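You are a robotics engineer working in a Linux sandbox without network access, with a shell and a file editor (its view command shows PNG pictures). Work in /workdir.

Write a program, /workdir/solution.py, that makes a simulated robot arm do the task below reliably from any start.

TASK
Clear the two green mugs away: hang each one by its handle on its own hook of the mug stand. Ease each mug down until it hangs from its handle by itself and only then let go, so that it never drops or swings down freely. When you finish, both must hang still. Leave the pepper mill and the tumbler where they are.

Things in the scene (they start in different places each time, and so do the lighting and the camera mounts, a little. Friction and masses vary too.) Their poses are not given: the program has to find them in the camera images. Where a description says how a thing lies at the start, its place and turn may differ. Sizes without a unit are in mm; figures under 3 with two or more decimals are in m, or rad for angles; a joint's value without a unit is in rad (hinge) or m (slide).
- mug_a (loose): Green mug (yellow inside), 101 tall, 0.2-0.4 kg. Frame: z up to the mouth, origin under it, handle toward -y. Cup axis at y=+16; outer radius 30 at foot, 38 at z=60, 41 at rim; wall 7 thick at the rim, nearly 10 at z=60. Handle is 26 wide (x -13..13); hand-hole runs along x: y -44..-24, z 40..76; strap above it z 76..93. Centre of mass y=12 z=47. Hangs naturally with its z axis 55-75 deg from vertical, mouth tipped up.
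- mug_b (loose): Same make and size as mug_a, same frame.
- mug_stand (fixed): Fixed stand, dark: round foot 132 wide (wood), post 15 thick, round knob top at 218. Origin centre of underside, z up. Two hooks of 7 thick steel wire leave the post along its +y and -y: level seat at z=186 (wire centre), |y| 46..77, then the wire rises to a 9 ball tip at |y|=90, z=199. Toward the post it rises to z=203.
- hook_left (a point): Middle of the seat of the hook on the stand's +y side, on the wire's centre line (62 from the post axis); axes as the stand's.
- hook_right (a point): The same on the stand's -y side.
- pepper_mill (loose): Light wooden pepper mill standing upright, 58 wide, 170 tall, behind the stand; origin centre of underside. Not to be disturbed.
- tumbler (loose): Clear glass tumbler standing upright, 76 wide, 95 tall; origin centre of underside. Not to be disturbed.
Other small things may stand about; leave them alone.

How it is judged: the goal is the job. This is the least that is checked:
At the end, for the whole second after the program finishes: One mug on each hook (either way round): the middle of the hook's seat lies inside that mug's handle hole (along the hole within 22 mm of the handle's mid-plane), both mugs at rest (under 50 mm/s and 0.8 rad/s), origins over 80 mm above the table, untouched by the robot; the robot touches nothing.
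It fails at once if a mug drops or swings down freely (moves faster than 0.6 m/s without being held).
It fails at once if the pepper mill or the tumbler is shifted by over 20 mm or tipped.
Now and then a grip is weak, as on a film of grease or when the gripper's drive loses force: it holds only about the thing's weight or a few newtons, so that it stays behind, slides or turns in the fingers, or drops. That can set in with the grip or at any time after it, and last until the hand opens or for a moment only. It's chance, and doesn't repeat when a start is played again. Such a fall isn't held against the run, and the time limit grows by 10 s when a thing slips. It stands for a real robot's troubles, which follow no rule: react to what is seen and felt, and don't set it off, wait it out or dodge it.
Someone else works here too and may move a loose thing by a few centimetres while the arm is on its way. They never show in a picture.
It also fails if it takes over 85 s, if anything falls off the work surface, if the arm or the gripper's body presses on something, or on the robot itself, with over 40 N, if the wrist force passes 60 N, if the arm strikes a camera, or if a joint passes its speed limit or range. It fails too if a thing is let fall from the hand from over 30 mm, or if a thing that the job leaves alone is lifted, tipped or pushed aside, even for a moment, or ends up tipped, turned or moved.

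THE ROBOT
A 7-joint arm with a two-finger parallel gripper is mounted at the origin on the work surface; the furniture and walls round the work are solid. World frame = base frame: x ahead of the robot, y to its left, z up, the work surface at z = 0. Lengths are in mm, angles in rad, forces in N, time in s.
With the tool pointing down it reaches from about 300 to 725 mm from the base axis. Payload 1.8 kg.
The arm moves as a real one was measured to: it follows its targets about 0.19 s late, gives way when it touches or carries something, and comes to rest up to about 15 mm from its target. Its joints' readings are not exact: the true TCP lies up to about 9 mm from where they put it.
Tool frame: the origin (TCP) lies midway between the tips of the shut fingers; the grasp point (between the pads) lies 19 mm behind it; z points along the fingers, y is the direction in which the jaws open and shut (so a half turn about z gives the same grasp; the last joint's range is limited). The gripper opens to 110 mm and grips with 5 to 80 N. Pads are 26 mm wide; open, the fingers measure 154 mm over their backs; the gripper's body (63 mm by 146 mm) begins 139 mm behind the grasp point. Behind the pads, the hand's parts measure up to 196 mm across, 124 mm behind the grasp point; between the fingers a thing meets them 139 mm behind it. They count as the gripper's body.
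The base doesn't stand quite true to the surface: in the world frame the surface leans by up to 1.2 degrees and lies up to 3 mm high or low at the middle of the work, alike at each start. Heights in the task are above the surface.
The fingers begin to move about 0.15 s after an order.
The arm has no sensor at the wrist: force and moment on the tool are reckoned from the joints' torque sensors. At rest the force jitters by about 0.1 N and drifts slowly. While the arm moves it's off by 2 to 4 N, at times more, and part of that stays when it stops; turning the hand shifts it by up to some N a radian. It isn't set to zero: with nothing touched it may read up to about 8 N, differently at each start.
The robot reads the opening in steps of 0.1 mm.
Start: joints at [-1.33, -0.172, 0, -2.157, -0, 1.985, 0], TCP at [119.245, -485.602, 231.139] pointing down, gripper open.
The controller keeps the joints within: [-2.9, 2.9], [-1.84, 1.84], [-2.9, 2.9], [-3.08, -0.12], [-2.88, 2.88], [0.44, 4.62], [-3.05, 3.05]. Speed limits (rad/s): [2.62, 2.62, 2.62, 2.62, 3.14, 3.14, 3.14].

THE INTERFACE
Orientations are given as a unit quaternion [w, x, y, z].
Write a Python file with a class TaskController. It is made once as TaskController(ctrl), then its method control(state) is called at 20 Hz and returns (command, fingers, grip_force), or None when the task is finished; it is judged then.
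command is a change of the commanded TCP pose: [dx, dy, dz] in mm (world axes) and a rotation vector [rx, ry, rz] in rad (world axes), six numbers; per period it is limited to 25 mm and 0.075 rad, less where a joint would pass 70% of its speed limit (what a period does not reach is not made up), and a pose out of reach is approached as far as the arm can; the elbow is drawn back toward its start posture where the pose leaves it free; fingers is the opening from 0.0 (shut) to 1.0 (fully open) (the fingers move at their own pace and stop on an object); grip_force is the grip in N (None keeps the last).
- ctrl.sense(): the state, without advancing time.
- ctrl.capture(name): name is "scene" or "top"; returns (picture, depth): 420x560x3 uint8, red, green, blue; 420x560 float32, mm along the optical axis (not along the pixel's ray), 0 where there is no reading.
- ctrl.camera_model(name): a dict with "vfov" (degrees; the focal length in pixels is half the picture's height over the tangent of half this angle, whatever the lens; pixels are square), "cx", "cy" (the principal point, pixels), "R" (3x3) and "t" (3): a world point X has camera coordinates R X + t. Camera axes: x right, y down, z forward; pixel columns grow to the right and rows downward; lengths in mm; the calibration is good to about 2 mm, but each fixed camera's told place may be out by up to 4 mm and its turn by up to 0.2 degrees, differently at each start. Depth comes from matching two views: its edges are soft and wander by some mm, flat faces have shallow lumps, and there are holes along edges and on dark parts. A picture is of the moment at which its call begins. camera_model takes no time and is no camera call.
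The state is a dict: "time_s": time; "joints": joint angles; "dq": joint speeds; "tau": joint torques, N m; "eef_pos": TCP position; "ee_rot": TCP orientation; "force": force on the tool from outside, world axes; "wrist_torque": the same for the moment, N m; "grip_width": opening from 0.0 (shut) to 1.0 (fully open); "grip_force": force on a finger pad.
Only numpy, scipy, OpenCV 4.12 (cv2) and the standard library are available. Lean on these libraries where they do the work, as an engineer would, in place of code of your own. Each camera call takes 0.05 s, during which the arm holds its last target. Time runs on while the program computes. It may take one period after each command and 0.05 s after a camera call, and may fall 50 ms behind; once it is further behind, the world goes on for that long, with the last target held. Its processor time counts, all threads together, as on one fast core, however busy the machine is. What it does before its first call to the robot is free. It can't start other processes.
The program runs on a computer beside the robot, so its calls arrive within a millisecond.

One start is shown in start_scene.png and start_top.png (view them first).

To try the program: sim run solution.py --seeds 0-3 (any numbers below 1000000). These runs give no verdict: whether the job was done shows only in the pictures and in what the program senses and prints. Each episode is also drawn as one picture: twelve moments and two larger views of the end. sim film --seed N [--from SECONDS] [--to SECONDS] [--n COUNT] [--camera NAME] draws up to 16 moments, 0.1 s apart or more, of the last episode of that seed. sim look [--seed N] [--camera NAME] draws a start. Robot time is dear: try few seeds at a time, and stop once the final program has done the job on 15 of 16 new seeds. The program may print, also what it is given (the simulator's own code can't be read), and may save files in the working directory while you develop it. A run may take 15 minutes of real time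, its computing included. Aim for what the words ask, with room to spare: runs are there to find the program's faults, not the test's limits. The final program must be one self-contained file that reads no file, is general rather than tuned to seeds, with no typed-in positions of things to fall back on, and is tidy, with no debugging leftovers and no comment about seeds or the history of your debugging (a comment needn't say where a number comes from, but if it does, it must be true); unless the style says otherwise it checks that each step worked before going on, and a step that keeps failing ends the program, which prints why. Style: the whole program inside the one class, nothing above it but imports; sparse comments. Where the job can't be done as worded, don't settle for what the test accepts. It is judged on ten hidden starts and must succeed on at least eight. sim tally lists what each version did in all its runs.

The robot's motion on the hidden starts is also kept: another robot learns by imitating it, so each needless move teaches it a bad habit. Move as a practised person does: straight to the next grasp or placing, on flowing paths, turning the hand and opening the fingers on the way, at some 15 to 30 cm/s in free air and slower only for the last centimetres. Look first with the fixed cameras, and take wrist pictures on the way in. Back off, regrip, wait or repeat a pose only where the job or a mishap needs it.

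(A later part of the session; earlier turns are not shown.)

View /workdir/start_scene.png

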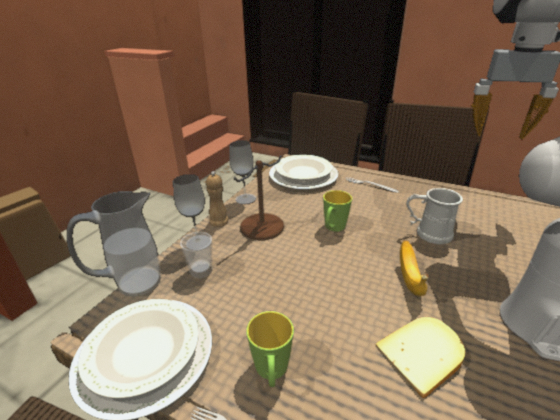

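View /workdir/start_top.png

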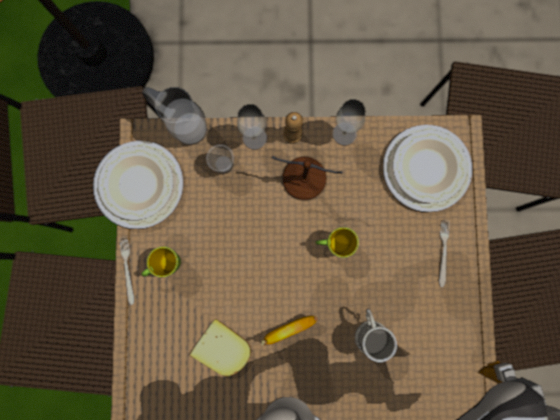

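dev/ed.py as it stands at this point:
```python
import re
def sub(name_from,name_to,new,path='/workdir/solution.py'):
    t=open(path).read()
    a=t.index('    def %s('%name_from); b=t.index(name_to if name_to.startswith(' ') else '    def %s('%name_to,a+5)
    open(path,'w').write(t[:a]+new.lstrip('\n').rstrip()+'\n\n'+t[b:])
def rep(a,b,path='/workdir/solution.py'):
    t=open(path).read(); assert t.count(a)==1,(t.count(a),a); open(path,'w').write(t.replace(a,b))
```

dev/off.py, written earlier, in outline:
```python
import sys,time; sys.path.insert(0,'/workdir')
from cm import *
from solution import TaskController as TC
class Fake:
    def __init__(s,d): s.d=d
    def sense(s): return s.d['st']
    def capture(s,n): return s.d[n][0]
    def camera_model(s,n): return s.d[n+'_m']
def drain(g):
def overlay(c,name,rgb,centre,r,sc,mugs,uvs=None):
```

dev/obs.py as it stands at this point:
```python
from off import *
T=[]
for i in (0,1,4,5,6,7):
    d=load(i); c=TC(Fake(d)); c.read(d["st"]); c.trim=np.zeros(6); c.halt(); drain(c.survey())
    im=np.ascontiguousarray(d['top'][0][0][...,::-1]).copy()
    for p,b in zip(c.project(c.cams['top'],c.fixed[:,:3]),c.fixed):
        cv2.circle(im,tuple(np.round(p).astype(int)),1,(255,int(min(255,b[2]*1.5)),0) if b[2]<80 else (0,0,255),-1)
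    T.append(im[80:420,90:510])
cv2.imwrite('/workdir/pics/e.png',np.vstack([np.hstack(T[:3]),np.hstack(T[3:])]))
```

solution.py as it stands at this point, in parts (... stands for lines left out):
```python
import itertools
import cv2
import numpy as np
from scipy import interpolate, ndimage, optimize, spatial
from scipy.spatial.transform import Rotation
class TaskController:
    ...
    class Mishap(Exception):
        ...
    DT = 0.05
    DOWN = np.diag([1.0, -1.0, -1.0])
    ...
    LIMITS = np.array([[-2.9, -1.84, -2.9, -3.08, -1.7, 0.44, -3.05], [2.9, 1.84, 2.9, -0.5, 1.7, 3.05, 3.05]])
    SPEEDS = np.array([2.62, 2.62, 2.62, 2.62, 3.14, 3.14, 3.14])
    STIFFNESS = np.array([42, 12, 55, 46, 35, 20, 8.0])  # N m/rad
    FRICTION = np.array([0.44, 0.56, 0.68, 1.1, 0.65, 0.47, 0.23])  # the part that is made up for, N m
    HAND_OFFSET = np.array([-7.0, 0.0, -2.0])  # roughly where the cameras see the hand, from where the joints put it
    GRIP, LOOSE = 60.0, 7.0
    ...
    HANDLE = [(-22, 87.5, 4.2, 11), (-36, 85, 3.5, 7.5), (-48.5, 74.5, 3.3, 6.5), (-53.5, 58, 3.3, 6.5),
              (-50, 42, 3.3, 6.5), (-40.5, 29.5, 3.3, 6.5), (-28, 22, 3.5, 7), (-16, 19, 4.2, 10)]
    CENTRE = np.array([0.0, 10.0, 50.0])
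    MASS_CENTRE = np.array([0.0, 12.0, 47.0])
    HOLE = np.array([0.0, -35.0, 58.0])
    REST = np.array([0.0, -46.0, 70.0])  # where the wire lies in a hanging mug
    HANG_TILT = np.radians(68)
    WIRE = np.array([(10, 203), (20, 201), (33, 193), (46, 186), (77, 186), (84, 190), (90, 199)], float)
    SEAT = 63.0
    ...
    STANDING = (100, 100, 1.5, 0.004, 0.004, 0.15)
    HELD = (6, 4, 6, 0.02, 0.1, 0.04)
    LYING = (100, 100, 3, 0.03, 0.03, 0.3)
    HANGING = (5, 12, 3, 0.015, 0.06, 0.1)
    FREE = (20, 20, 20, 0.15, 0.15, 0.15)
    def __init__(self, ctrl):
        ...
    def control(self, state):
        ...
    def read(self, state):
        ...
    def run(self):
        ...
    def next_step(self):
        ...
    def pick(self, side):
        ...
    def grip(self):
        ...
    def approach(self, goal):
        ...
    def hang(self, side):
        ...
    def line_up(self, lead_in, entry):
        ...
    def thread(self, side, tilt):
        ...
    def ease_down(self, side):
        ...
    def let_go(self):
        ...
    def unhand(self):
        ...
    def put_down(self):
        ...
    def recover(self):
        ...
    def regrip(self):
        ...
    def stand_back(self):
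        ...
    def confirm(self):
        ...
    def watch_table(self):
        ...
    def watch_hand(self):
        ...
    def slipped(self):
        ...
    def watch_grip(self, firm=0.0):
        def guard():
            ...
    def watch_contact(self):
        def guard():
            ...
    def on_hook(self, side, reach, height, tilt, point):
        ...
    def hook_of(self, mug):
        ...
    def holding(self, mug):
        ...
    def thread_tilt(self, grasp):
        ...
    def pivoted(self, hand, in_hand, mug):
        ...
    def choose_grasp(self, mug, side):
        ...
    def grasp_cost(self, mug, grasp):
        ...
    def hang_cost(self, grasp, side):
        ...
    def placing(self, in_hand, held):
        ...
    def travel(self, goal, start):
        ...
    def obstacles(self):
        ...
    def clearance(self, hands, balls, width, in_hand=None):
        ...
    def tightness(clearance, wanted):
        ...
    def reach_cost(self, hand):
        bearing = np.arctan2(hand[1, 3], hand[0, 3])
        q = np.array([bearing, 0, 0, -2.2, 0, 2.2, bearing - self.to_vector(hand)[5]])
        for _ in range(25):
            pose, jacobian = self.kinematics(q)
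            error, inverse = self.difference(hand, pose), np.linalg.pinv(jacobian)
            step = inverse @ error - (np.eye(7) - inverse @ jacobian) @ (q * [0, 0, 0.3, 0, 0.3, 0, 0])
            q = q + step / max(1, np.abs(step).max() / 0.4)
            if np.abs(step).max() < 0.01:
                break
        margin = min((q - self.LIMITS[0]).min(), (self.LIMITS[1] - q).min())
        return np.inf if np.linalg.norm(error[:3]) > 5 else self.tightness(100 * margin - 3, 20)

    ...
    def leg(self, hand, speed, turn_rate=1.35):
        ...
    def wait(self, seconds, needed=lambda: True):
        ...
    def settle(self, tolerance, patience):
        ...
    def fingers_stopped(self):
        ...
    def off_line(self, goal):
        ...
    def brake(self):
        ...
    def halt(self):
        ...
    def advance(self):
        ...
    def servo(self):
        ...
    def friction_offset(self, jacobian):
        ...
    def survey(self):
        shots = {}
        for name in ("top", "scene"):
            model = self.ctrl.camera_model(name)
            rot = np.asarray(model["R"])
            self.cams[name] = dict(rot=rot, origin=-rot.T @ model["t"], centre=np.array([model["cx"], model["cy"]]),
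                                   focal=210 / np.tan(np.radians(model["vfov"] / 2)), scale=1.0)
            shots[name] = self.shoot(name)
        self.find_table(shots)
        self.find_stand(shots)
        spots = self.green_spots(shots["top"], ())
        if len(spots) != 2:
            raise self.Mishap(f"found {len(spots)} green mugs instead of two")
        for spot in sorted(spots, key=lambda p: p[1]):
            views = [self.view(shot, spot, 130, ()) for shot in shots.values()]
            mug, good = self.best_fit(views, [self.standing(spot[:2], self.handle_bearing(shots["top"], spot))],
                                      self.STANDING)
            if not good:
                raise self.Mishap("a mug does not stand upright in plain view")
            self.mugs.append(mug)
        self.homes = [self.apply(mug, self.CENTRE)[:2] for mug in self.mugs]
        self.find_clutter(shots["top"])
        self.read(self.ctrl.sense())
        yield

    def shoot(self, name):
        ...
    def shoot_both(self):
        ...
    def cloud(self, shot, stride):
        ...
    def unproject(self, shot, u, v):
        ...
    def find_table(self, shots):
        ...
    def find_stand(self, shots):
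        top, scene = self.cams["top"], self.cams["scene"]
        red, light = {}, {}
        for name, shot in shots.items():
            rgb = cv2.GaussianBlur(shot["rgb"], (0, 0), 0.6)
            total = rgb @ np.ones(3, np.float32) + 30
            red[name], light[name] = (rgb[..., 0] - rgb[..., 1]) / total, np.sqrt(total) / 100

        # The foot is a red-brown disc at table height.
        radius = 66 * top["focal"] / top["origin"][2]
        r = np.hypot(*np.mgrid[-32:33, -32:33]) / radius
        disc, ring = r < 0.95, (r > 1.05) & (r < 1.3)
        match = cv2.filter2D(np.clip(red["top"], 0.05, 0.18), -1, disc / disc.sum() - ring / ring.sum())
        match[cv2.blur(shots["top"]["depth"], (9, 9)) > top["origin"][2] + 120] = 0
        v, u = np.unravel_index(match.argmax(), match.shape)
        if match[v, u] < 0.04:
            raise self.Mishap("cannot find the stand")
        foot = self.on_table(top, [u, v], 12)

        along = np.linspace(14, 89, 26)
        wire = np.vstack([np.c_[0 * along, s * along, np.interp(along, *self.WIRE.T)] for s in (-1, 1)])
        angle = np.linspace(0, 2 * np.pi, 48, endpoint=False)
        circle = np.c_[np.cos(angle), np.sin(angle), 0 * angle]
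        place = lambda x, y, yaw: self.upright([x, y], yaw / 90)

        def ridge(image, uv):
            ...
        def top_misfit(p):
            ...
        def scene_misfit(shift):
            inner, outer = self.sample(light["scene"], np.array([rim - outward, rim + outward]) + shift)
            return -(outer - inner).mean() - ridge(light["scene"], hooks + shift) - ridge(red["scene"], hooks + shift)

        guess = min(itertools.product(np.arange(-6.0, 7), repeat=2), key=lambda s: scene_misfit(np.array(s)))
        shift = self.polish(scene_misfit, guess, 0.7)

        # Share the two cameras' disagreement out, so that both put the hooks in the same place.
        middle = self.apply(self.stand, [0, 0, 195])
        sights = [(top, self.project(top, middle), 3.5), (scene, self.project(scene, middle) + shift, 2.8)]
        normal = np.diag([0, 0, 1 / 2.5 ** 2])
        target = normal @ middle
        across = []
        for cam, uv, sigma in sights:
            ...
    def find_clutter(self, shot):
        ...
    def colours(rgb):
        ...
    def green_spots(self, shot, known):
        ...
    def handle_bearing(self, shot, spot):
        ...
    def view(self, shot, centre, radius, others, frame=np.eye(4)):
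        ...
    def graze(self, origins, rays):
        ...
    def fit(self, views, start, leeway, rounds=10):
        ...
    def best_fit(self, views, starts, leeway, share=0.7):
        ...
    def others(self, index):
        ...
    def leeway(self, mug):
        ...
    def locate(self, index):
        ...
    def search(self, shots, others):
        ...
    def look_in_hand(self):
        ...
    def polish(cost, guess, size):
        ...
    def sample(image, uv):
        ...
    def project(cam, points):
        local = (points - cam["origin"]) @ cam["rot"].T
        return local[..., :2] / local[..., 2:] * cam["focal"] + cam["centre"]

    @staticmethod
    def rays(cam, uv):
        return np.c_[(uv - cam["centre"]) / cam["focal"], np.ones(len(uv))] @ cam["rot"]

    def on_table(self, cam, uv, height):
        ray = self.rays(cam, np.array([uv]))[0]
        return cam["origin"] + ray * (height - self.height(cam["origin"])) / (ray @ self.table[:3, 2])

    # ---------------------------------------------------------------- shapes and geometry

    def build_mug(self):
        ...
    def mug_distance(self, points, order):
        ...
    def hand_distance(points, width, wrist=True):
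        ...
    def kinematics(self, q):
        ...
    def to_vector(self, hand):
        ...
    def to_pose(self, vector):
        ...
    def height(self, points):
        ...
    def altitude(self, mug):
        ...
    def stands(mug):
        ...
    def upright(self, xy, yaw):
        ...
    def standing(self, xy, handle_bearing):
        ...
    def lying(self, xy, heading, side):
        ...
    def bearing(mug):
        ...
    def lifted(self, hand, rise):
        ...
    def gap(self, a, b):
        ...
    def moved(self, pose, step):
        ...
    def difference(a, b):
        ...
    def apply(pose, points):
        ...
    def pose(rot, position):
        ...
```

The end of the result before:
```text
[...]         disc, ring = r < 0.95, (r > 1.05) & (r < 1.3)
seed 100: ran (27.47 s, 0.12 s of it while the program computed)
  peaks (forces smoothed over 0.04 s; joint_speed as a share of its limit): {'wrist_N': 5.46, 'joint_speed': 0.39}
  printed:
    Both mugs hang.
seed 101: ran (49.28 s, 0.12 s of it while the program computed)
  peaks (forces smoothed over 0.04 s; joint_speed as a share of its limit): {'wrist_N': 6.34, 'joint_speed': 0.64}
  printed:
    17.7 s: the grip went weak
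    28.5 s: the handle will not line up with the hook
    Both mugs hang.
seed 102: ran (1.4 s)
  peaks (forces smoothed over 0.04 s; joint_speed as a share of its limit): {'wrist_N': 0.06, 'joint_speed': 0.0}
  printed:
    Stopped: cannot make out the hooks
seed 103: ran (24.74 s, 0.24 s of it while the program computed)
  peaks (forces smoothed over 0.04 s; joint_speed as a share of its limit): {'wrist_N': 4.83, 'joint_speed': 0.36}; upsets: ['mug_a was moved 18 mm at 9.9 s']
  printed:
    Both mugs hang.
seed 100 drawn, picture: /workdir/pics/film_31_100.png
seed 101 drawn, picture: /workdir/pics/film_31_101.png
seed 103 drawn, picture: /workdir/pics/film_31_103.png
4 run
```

```bash
cd /workdir && cat dev/grab.py dev/cm.py; sim film --seed 101 --from 16.5 --to 31 --n 12
```

View /workdir/pics/film_31_101.png

```text
import numpy as np, pickle, os, time
class TaskController:
    def __init__(s, ctrl):
        s.c=ctrl; s.n=0
    def control(s, st):
        d={'st':st}
        for n in ('scene','top'):
            d[n]=[s.c.capture(n) for _ in range(3)]
            d[n+'_m']=s.c.camera_model(n)
        k=len([f for f in os.listdir('/workdir/data') if f.startswith('g')])
        fn='/workdir/data/g%d_%d.pkl'%(int(time.time()*1000)%100000000,k)
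        pickle.dump(d,open(fn,'wb'))
        print(fn, st, d['scene_m'], d['top_m'])
        return None
import pickle,cv2,numpy as np
def load(i): return pickle.load(open(f'/workdir/data/s{i}.pkl','rb'))
def cloud(dep,m):
    f=210/np.tan(np.radians(m['vfov']/2))
    v,u=np.mgrid[:420,:560]
    P=np.stack([(u-m['cx'])/f*dep,(v-m['cy'])/f*dep,dep],-1)
    return (P-m['t'])@m['R']
def proj(X,m):
    f=210/np.tan(np.radians(m['vfov']/2))
    P=X@m['R'].T+m['t']
    return np.stack([P[...,0]/P[...,2]*f+m['cx'],P[...,1]/P[...,2]*f+m['cy']],-1)
from scipy.spatial.transform import Rotation as Rot
np.set_printoptions(precision=2,suppress=True,linewidth=200)
def fkj(q):
    a=[0,0,0,82.5,-82.5,0,88]; d=[333,0,316,0,384,0,0]; al=np.array([0,-1,1,1,-1,1,1])*np.pi/2
    T=np.eye(4); Z=[];O=[]
    for i in range(7):
        c,s,ca,sa=np.cos(q[i]),np.sin(q[i]),np.cos(al[i]),np.sin(al[i])
        T=T@np.array([[c,-s,0,a[i]],[s*ca,c*ca,-sa,-sa*d[i]],[s*sa,c*sa,ca,ca*d[i]],[0,0,0,1]])
        Z.append(T[:3,2]);O.append(T[:3,3])
    p=T[:3,3]+348.3*T[:3,2]; Z=np.array(Z)
    return p,T[:3,:3],np.vstack([np.cross(Z,p-np.array(O)).T,Z.T])
picture: /workdir/pics/part_6_101.png
```

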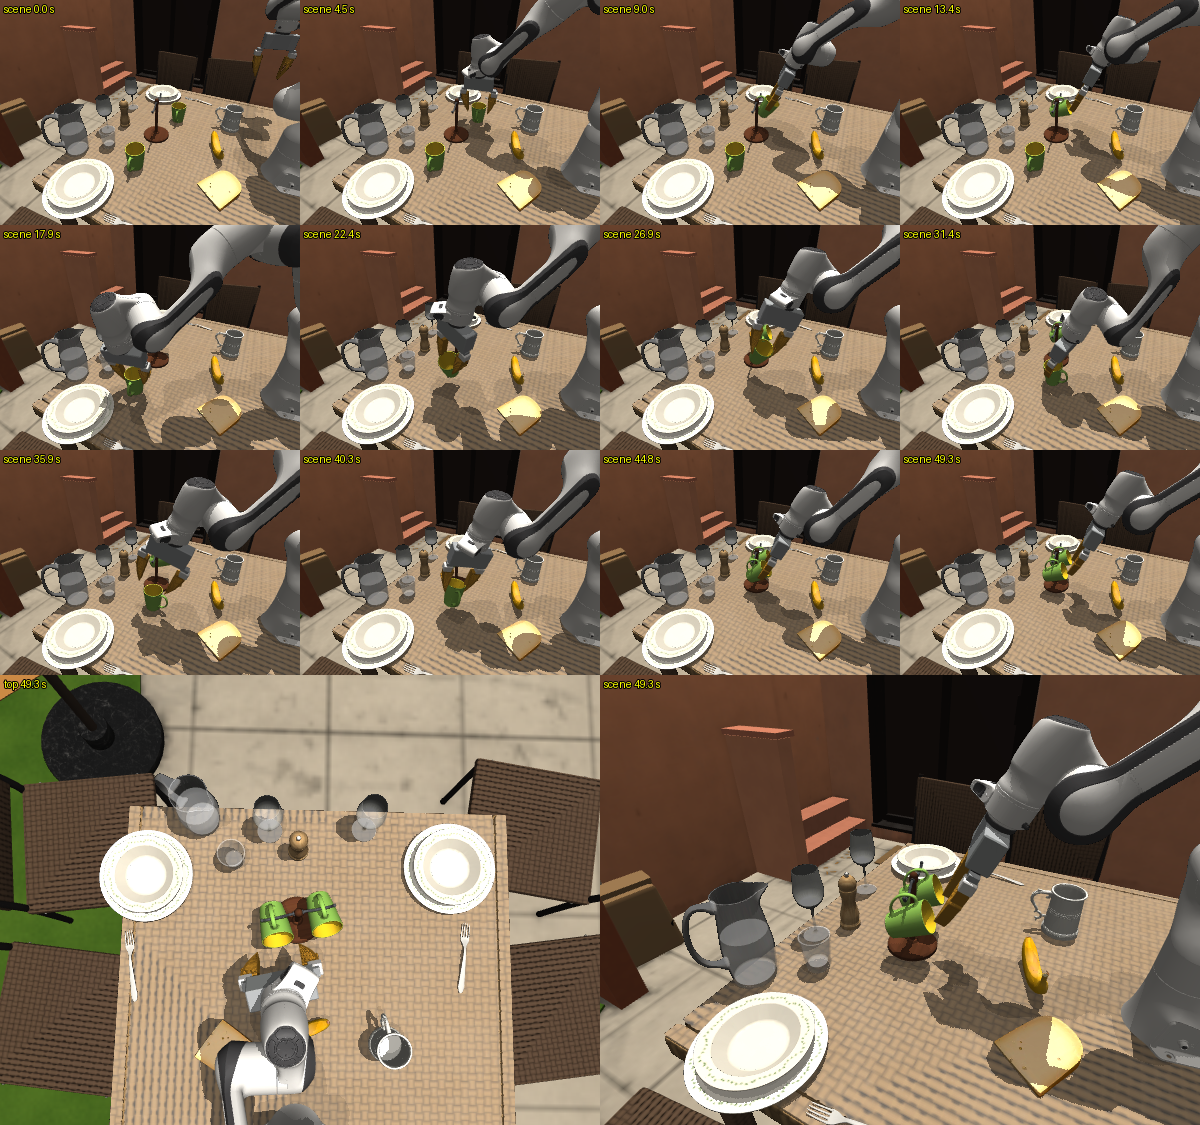

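View /workdir/pics/part_6_101.png

```bash
cd /workdir && cat > dev/grab2.py <<'E'
import pickle, time
class TaskController:
    def __init__(s, ctrl): s.c=ctrl
    def control(s, st):
        d={'st':st}
        for n in ('scene','top'):
            d[n]=[s.c.capture(n)]; d[n+'_m']=s.c.camera_model(n)
        fn='/workdir/data/g%d.pkl'%abs(int(d['top_m']['t'][0]*1e6)); pickle.dump(d,open(fn,'wb')); print(fn)
E
sim run dev/grab2.py --seeds 8-27,100-103 > /tmp/g.txt; python3 - <<'E'
import re,os
t=open('/tmp/g.txt').read()
for s,f in re.findall(r'seed (\d+): ran.*?(/workdir/data/g\d+.pkl)',t,re.S): os.rename(f,'/workdir/data/s%s.pkl'%s)
print(sorted(f for f in os.listdir('/workdir/data') if f[0]=='s'))
E
```

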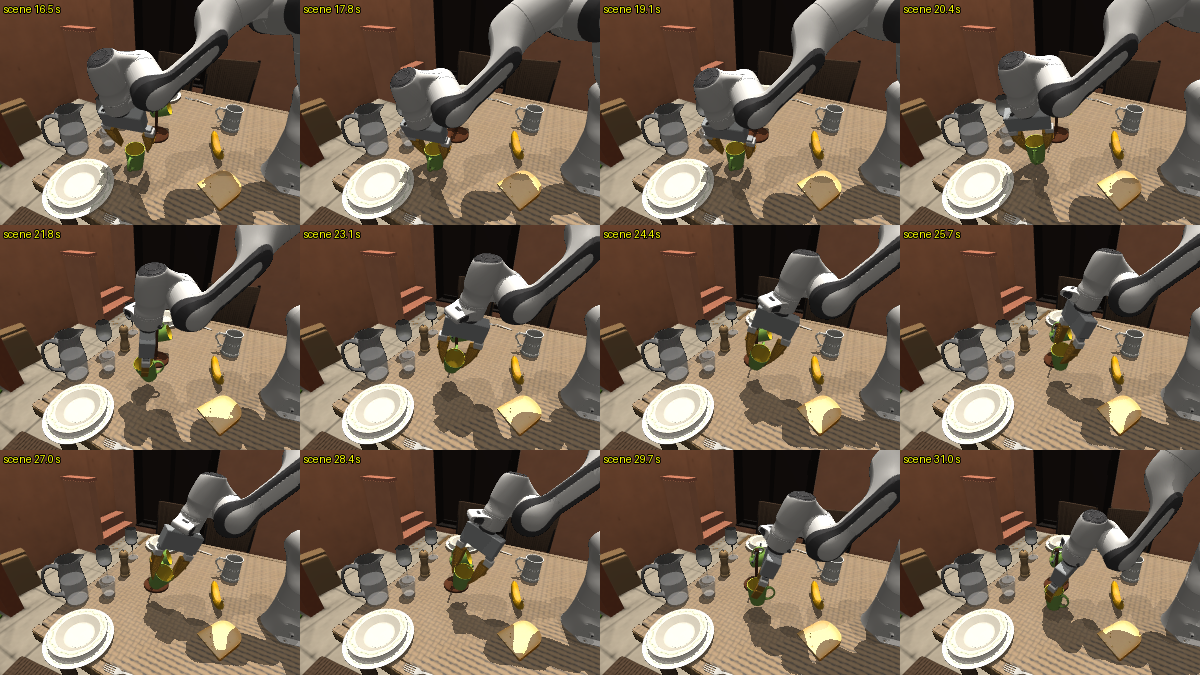

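```text
['s0.pkl', 's1.pkl', 's10.pkl', 's100.pkl', 's101.pkl', 's102.pkl', 's103.pkl', 's11.pkl', 's12.pkl', 's13.pkl', 's14.pkl', 's15.pkl', 's16.pkl', 's17.pkl', 's18.pkl', 's19.pkl', 's2.pkl', 's20.pkl', 's21.pkl', 's22.pkl', 's23.pkl', 's24.pkl', 's25.pkl', 's26.pkl', 's27.pkl', 's3.pkl', 's4.pkl', 's5.pkl', 's6.pkl', 's7.pkl', 's8.pkl', 's9.pkl']
```

```bash
cd /workdir/dev && cat > e16.py <<'E'
from ed import *
rep('''        q = np.array([bearing, 0, 0, -2.2, 0, 2.2, bearing - self.to_vector(hand)[5]])
''','''        twist = bearing - self.to_vector(hand)[5]
        q = np.array([bearing, 0, 0, -2.2, 0, 2.2, twist])
''')
rep('''(self.LIMITS[1] - q).min())''','''(self.LIMITS[1] - q).min(), 2.9 - abs(twist))''')
E
python3 e16.py; cat > off2.py <<'E'
from off import *
import solution,re
src=open('/workdir/solution.py').read()
src=src.replace('''        if match[v, u] <''','''        self.dbg=[match[v,u]]\n        if match[v, u] <''')
src=re.sub(r'        if (ridge\(red\["top"\].*\)) < ([\d.]+):',r'        self.dbg.append(\1)\n        if 0:',src)
src=src.replace("        # Share the two","        self.dbg+=[*shift,scene_misfit(shift)]\n        # Share the two").replace("            self.mugs.append(mug)","            self.mugs.append(mug); self.dbg.append(good/sum(len(v[0]) for v in views))")
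ns={}; exec(src,ns); TC=ns['TaskController']
T=[]; seeds=list(map(int,sys.argv[1:])) or [*range(28),*range(100,104)]
for i in seeds:
    d=load(i); c=TC(Fake(d)); c.read(d["st"]); c.trim=np.zeros(6); c.halt()
    try: drain(c.survey())
    except Exception as e: print(i,'FAIL',e,c.dbg); continue
    o='%3d stand %s %4.0f dbg %s'%(i,c.stand[:3,3].round(),np.degrees(np.arctan2(c.stand[1,0],c.stand[0,0])),' '.join('%.3f'%x for x in c.dbg)); mugs0=list(c.mugs)
    for k,side in((0,-1),(1,1)):
        c.active=k; m=c.mugs[k]
        try:
            g=c.choose_grasp(m,side); o+=' | %s h%4.0f lean %2.0f b %4.0f c %.1f+%.1f'%(m[:2,3].round(),np.degrees(c.bearing(m)),np.degrees(np.arccos(-g[2,2])),np.degrees(np.arctan2(g[0,0],-g[1,0])),c.grasp_cost(m,g),c.hang_cost(g,side))
        except Exception as e: o+=' | %s h%4.0f FAIL %s'%(m[:2,3].round(),np.degrees(c.bearing(m)),e)
        c.mugs[0]=c.on_hook(-1,63,186,c.HANG_TILT,c.REST)
    print(o)
    T.append(np.hstack([overlay(c,n,d[n][0][0],c.apply(c.stand,[0,0,z]),50,(4 if len(seeds)<9 else 2),mugs0) for n,z in(('scene',130),('top',170))]))
w=2 if len(seeds)<9 else 4; T+=[T[0]*0]*(-len(T)%w)
cv2.imwrite('/workdir/pics/e.png',np.vstack([np.hstack(T[k:k+w]) for k in range(0,len(T),w)]))
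E
python3 off2.py
```

View /workdir/pics/e.png

```text
  0 stand [580.  79.  -0.]  -16 dbg 0.102 0.060 3.332 0.959 -0.097 0.887 0.902 | [ 610. -103.] h 131 lean 20 b    0 c 0.0+0.4 | [420. 337.] h  54 lean 20 b    0 c 0.0+0.4
  1 stand [628. 104.   0.]   26 dbg 0.099 0.058 -0.634 0.269 -0.088 0.826 0.871 | [ 503. -337.] h  67 lean 20 b    0 c 0.0+0.4 | [469. 143.] h  89 lean 20 b    0 c 0.9+0.4
  2 stand [630.  73.  -2.]   -6 dbg 0.108 0.056 1.261 2.868 -0.089 0.854 0.903 | [ 472. -190.] h  38 lean 20 b    0 c 0.0+0.6 | [401. 200.] h  69 lean 20 b    0 c 0.0+0.4
  3 stand [615.  84.  -1.]    8 dbg 0.109 0.054 -1.162 0.474 -0.109 0.913 0.878 | [ 500. -220.] h  48 lean 20 b    0 c 0.0+0.5 | [518. 212.] h  72 lean 20 b   15 c 1.1+3.4
  4 stand [618. -64.  -2.]  -20 dbg 0.111 0.058 -1.023 -0.597 -0.117 0.846 0.902 | [ 510. -135.] h  65 lean 30 b   45 c 2.5+0.3 | [428. 245.] h  97 lean 20 b    0 c 0.0+0.4
  5 stand [578.  94.   0.]   -4 dbg 0.098 0.057 -2.457 0.260 -0.141 0.835 0.832 | [ 467. -226.] h  53 lean 20 b    0 c 0.0+0.9 | [397. 338.] h  76 lean 20 b    0 c 0.0+0.4
  6 stand [585.  81.   0.]    4 dbg 0.078 0.047 -1.060 -0.051 -0.097 0.891 0.867 | [ 490. -262.] h 116 lean 20 b    0 c 0.0+1.0 | [427. 348.] h  75 lean 20 b    0 c 0.0+0.6
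  7 stand [610.  29.  -2.]  -15 dbg 0.112 0.056 1.629 1.925 -0.089 0.848 0.861 | [ 499. -154.] h 131 lean 20 b    0 c 0.0+0.5 | [407. 248.] h  53 lean 20 b    0 c 0.0+0.4
  8 stand [579.  62.   1.]    9 dbg 0.096 0.059 -1.114 -0.676 -0.073 0.835 0.882 | [ 381. -297.] h  44 lean 20 b    0 c 0.0+0.5 | [489. 215.] h  81 lean 20 b    0 c 0.0+1.0
  9 stand [619.  54.  -2.]   12 dbg 0.111 0.051 2.599 1.850 -0.096 0.851 0.913 | [ 357. -345.] h  52 lean 20 b    0 c 0.0+0.4 | [406. 253.] h 134 lean 20 b    0 c 0.0+0.8
 10 stand [ 543. -105.   -3.]  -28 dbg 0.088 0.058 0.397 0.773 -0.095 0.926 0.886 | [ 434. -186.] h 114 lean 20 b   15 c 6.7+0.0 | [535. 139.] h  56 lean 20 b    0 c 0.0+0.4
 11 stand [473.  95.   2.]   -9 dbg 0.105 0.060 -1.005 0.036 -0.109 0.915 0.917 | [ 425. -249.] h  80 lean 30 b    0 c 0.0+0.2 | [399. 359.] h  80 lean 20 b    0 c 0.0+0.4
 12 stand [655.  71.  -0.]   -6 dbg 0.105 0.051 1.186 0.028 -0.093 0.792 0.920 | [ 603. -244.] h  47 lean 20 b    0 c 0.0+0.4 | [409. 141.] h  97 lean 20 b    0 c 0.0+0.4
 13 stand [555.  36.  -0.]   -4 dbg 0.101 0.055 1.819 0.324 -0.091 0.864 0.913 | [ 539. -101.] h  41 lean 10 b   15 c 3.1+0.3 | [478. 299.] h 104 lean 20 b    0 c 0.0+0.5
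 14 stand [582.  55.  -0.]   15 dbg 0.099 0.056 -0.737 0.359 -0.062 0.950 0.895 | [ 601. -176.] h  77 lean 20 b    0 c 0.0+0.4 | [414. 347.] h 111 lean 20 b    0 c 0.0+1.1
 15 stand [548.  -9.  -2.]  -27 dbg 0.089 0.054 1.330 1.504 -0.127 0.874 0.866 | [ 428. -168.] h 108 lean 10 b    0 c 0.4+0.1 | [513. 162.] h  80 lean 20 b    0 c 0.0+0.4
 16 stand [ 624. -107.   -5.]  -11 dbg 0.112 0.048 -1.536 2.603 -0.127 0.853 0.862 | [ 528. -250.] h 128 lean 10 b  -45 c 0.8+1.6 | [540. 285.] h 101 lean 20 b    0 c 0.0+0.5
 17 stand [707. -56.  -3.]    0 dbg 0.086 0.046 -2.343 0.099 -0.086 0.856 0.896 | [ 521. -351.] h 102 lean 20 b    0 c 0.0+0.4 | [449. 171.] h  90 lean 20 b    0 c 0.0+0.4
 18 stand [568. 108.   0.]  -10 dbg 0.103 0.057 1.837 1.016 -0.111 0.836 0.884 | [ 500. -304.] h 121 lean 20 b    0 c 0.1+0.5 | [488. 269.] h 104 lean 20 b    0 c 0.0+0.4
 19 stand [515. 109.   1.]   -8 dbg 0.098 0.057 2.101 0.160 -0.134 0.900 0.891 | [ 514. -203.] h  75 lean 20 b    0 c 0.0+0.6 | [468. 379.] h  99 lean 20 b    0 c 0.2+0.4
 20 stand [500. -37.  -1.]   -6 dbg 0.089 0.060 -0.079 0.450 -0.078 0.889 0.947 | [ 527. -214.] h  83 lean 10 b    0 c 0.0+0.9 | [435. 312.] h 131 lean 20 b    0 c 0.0+0.9
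 21 stand [547. -68.  -1.]  -22 dbg 0.088 0.054 1.752 -0.404 -0.110 0.864 0.888 | [ 519. -222.] h 103 lean 10 b    0 c 0.0+0.8 | [526. 273.] h  40 lean 20 b    0 c 0.0+0.4
 22 stand [495.  30.  -1.]   18 dbg 0.101 0.063 0.875 2.109 -0.065 0.844 0.860 | [ 515. -269.] h  37 lean 20 b    0 c 0.0+0.4 | [502. 312.] h 115 lean 20 b    0 c 0.2+1.2
 23 stand [610. -55.  -3.]  -28 dbg 0.102 0.055 1.227 1.192 -0.087 0.905 0.922 | [ 531. -189.] h  84 lean 10 b    0 c 0.6+0.1 | [499. 337.] h  78 lean 20 b    0 c 0.0+0.4
 24 stand [641. -75.  -3.]  -11 dbg 0.113 0.050 -0.505 0.372 -0.128 0.703 0.854 | [ 491. -118.] h  66 lean 20 b    0 c 0.0+0.4 | [444. 352.] h  87 lean 20 b    0 c 0.0+0.4
 25 stand [615.  29.  -2.]   -7 dbg 0.073 0.057 1.486 1.572 -0.113 0.936 0.897 | [ 489. -376.] h 101 lean 20 b    0 c 0.0+0.8 | [434. 149.] h 127 lean 20 b    0 c 0.0+0.4
 26 stand [492.  19.  -2.]   15 dbg 0.085 0.057 -1.802 3.040 -0.081 0.832 0.890 | [ 433. -280.] h  69 lean 20 b    0 c 0.0+0.4 | [555. 196.] h  56 lean 20 b    0 c 0.0+1.3
 27 stand [ 547. -112.   -5.]  -18 dbg 0.112 0.054 -0.345 2.972 -0.109 0.882 0.901 | [ 363. -234.] h  49 lean 20 b   15 c 0.0+0.1 | [468. 287.] h  47 lean 20 b    0 c 0.0+0.6
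100 stand [650. -99.  -3.]  -31 dbg 0.072 0.044 -0.998 0.206 -0.125 0.854 0.888 | [ 398. -277.] h  68 lean 20 b    0 c 0.0+0.4 | [498. 227.] h 113 lean 20 b    0 c 0.0+0.4
101 stand [569.   6.  -2.]   13 dbg 0.107 0.057 -1.562 0.999 -0.086 0.896 0.894 | [ 514. -158.] h  99 lean 10 b    0 c 0.0+0.1 | [549. 254.] h 100 lean 20 b    0 c 0.0+1.1
102 stand [1258.  915.    7.]  -87 dbg 0.085 0.000 -5.914 1.828 -0.001 0.809 0.766 | [ 428. -263.] h  87 FAIL no way to grasp the mug | [452. 145.] h  60 FAIL no way to grasp the mug
103 stand [527. -20.   1.]   15 dbg 0.112 0.058 2.738 -1.446 -0.091 0.842 0.866 | [ 383. -222.] h 101 lean 20 b    0 c 0.0+0.4 | [430. 119.] h  81 lean 20 b    0 c 1.8+0.6
```

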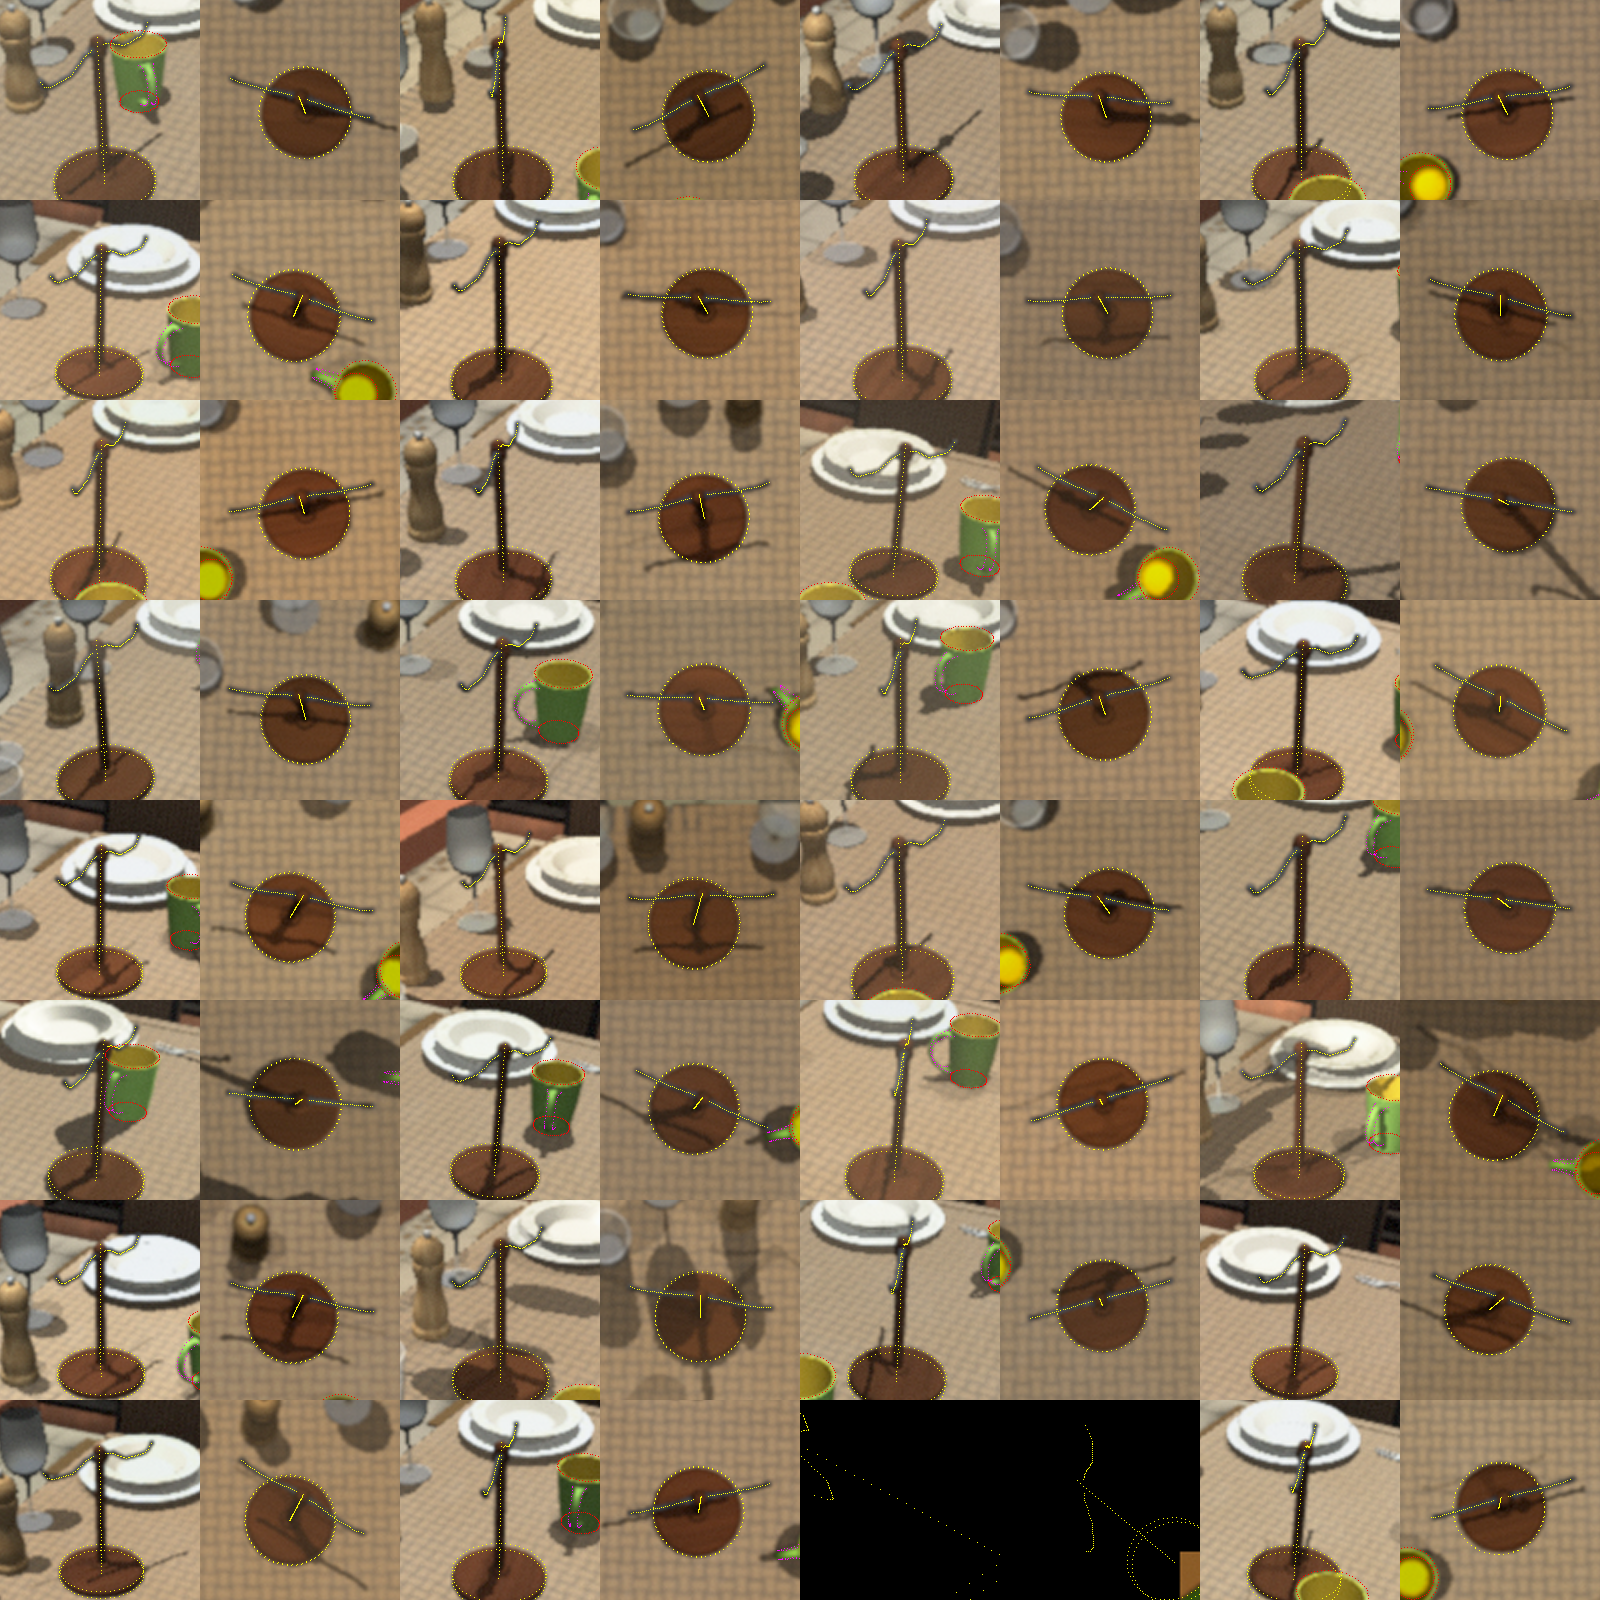

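```bash
cd /workdir/dev && cat > e17.py <<'E'
from ed import *
rep('''        match[cv2.blur(shots["top"]["depth"], (9, 9)) > top["origin"][2] + 120] = 0
        v, u = np.unravel_index(match.argmax(), match.shape)
        if match[v, u] < 0.04:
            raise self.Mishap("cannot find the stand")
        foot = self.on_table(top, [u, v], 12)
''','''        rays = self.rays(top, np.argwhere(np.ones_like(match))[:, ::-1])
        places = top["origin"] + rays * (12 - self.height(top["origin"])) / (rays @ self.table[:3, 2:3])
        usable = (np.hypot(*places[:, :2].T) < 850) & (shots["top"]["depth"].ravel() < top["origin"][2] + 120)
        match = match.ravel() * usable
        if match.max() < 0.04:
            raise self.Mishap("cannot find the stand")
        foot = places[match.argmax()]
''')
rep("# The foot is a red-brown disc at table height.","# The foot is a red-brown disc at table height, within the arm's reach.")
t=open('/workdir/solution.py').read(); a=t.index('    def on_table'); b=t.index('    # ------',a); open('/workdir/solution.py','w').write(t[:a]+t[b:])
E
python3 e17.py; sed -i "s/src=src.replace('''        if match\[v, u\] <''','''        self.dbg=\[match\[v,u\]\]\\\\n        if match\[v, u\] <''')/src=src.replace('        if match.max() <','        m2=match.reshape(420,560).copy(); cv2.circle(m2,(int(match.argmax()%560),int(match.argmax()\/\/560)),35,0,-1); self.dbg=[match.max(),m2.max()]\\\\n        if match.max() <')/" off2.py; python3 off2.py | cut -c1-95; cat > one.py <<'E'
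from off import *
T=[]
for a in sys.argv[1:]:
    i,k=map(int,a.split(':')); d=load(i); c=TC(Fake(d)); c.read(d["st"]); drain(c.survey()); m=c.mugs[k]; row=[]
    for n in('top','scene'):
        v=c.view(c.shoot(n),c.apply(m,c.CENTRE),130,()); row.append(overlay(c,n,d[n][0][0],c.apply(m,c.CENTRE),36,6,[m],v[0]+700*v[1]))
    T.append(np.vstack(row))
cv2.imwrite('/workdir/pics/e.png',np.hstack(T))
E
python3 one.py 24:0 12:0 102:1
```

View /workdir/pics/e.png

```text
  0 stand [580.  79.  -0.]  -16 dbg 0.102 0.024 0.060 3.332 0.959 -0.097 0.887 0.902 | [ 610. -
  1 stand [628. 104.   0.]   26 dbg 0.099 0.024 0.058 -0.634 0.269 -0.088 0.826 0.871 | [ 503. 
  2 stand [630.  73.  -2.]   -6 dbg 0.108 0.019 0.056 1.261 2.868 -0.089 0.854 0.903 | [ 472. -
  3 stand [615.  84.  -1.]    8 dbg 0.109 0.023 0.054 -1.162 0.474 -0.109 0.913 0.878 | [ 500. 
  4 stand [618. -64.  -2.]  -20 dbg 0.111 0.013 0.058 -1.023 -0.597 -0.117 0.846 0.902 | [ 510.
  5 stand [578.  94.   0.]   -4 dbg 0.098 0.015 0.057 -2.457 0.260 -0.141 0.835 0.832 | [ 467. 
  6 stand [585.  81.   0.]    4 dbg 0.078 0.014 0.047 -1.060 -0.051 -0.097 0.891 0.867 | [ 490.
  7 stand [610.  29.  -2.]  -15 dbg 0.112 0.014 0.056 1.629 1.925 -0.089 0.848 0.861 | [ 499. -
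  8 stand [579.  62.   1.]    9 dbg 0.096 0.018 0.059 -1.114 -0.676 -0.073 0.835 0.882 | [ 381.
  9 stand [619.  54.  -2.]   12 dbg 0.111 0.014 0.051 2.599 1.850 -0.096 0.851 0.913 | [ 357. -
 10 stand [ 543. -105.   -3.]  -28 dbg 0.088 0.021 0.058 0.397 0.773 -0.095 0.926 0.886 | [ 434
 11 stand [473.  95.   2.]   -9 dbg 0.105 0.022 0.060 -1.005 0.036 -0.109 0.915 0.917 | [ 425. 
 12 stand [655.  71.  -0.]   -6 dbg 0.105 0.013 0.051 1.186 0.028 -0.093 0.792 0.920 | [ 603. -
 13 stand [555.  36.  -0.]   -4 dbg 0.101 0.021 0.055 1.819 0.324 -0.091 0.864 0.913 | [ 539. -
 14 stand [582.  55.  -0.]   15 dbg 0.099 0.024 0.056 -0.737 0.359 -0.062 0.950 0.895 | [ 601. 
 15 stand [548.  -9.  -2.]  -27 dbg 0.089 0.009 0.054 1.330 1.504 -0.127 0.874 0.866 | [ 428. -
 16 stand [ 624. -107.   -5.]  -11 dbg 0.112 0.011 0.048 -1.536 2.603 -0.127 0.853 0.862 | [ 52
 17 stand [707. -56.  -3.]    0 dbg 0.086 0.017 0.046 -2.343 0.099 -0.086 0.856 0.896 | [ 521. 
 18 stand [568. 108.   0.]  -10 dbg 0.103 0.024 0.057 1.837 1.016 -0.111 0.836 0.884 | [ 500. -
 19 stand [515. 109.   1.]   -8 dbg 0.098 0.019 0.057 2.101 0.160 -0.134 0.900 0.891 | [ 514. -
 20 stand [500. -37.  -1.]   -6 dbg 0.089 0.022 0.060 -0.079 0.450 -0.078 0.889 0.947 | [ 527. 
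 21 stand [547. -68.  -1.]  -22 dbg 0.088 0.016 0.054 1.752 -0.404 -0.110 0.864 0.888 | [ 519. 
 22 stand [495.  30.  -1.]   18 dbg 0.101 0.015 0.063 0.875 2.109 -0.065 0.844 0.860 | [ 515. -
 23 stand [610. -55.  -3.]  -28 dbg 0.102 0.024 0.055 1.227 1.192 -0.087 0.905 0.922 | [ 531. -
 24 stand [641. -75.  -3.]  -11 dbg 0.113 0.016 0.050 -0.505 0.372 -0.128 0.703 0.854 | [ 491. 
 25 stand [615.  29.  -2.]   -7 dbg 0.073 0.019 0.057 1.486 1.572 -0.113 0.936 0.897 | [ 489. -
 26 stand [492.  19.  -2.]   15 dbg 0.085 0.016 0.057 -1.802 3.040 -0.081 0.832 0.890 | [ 433. 
 27 stand [ 547. -112.   -5.]  -18 dbg 0.112 0.016 0.054 -0.345 2.972 -0.109 0.882 0.901 | [ 36
100 stand [650. -99.  -3.]  -31 dbg 0.072 0.012 0.044 -0.998 0.206 -0.125 0.854 0.888 | [ 398. 
101 stand [569.   6.  -2.]   13 dbg 0.107 0.015 0.057 -1.562 0.999 -0.086 0.896 0.894 | [ 514. 
102 stand [656. -48.  -4.]  -19 dbg 0.083 0.023 0.050 2.121 1.411 -0.120 0.887 0.856 | [ 428. -
103 stand [527. -20.   1.]   15 dbg 0.112 0.014 0.058 2.738 -1.446 -0.091 0.842 0.866 | [ 383.
```

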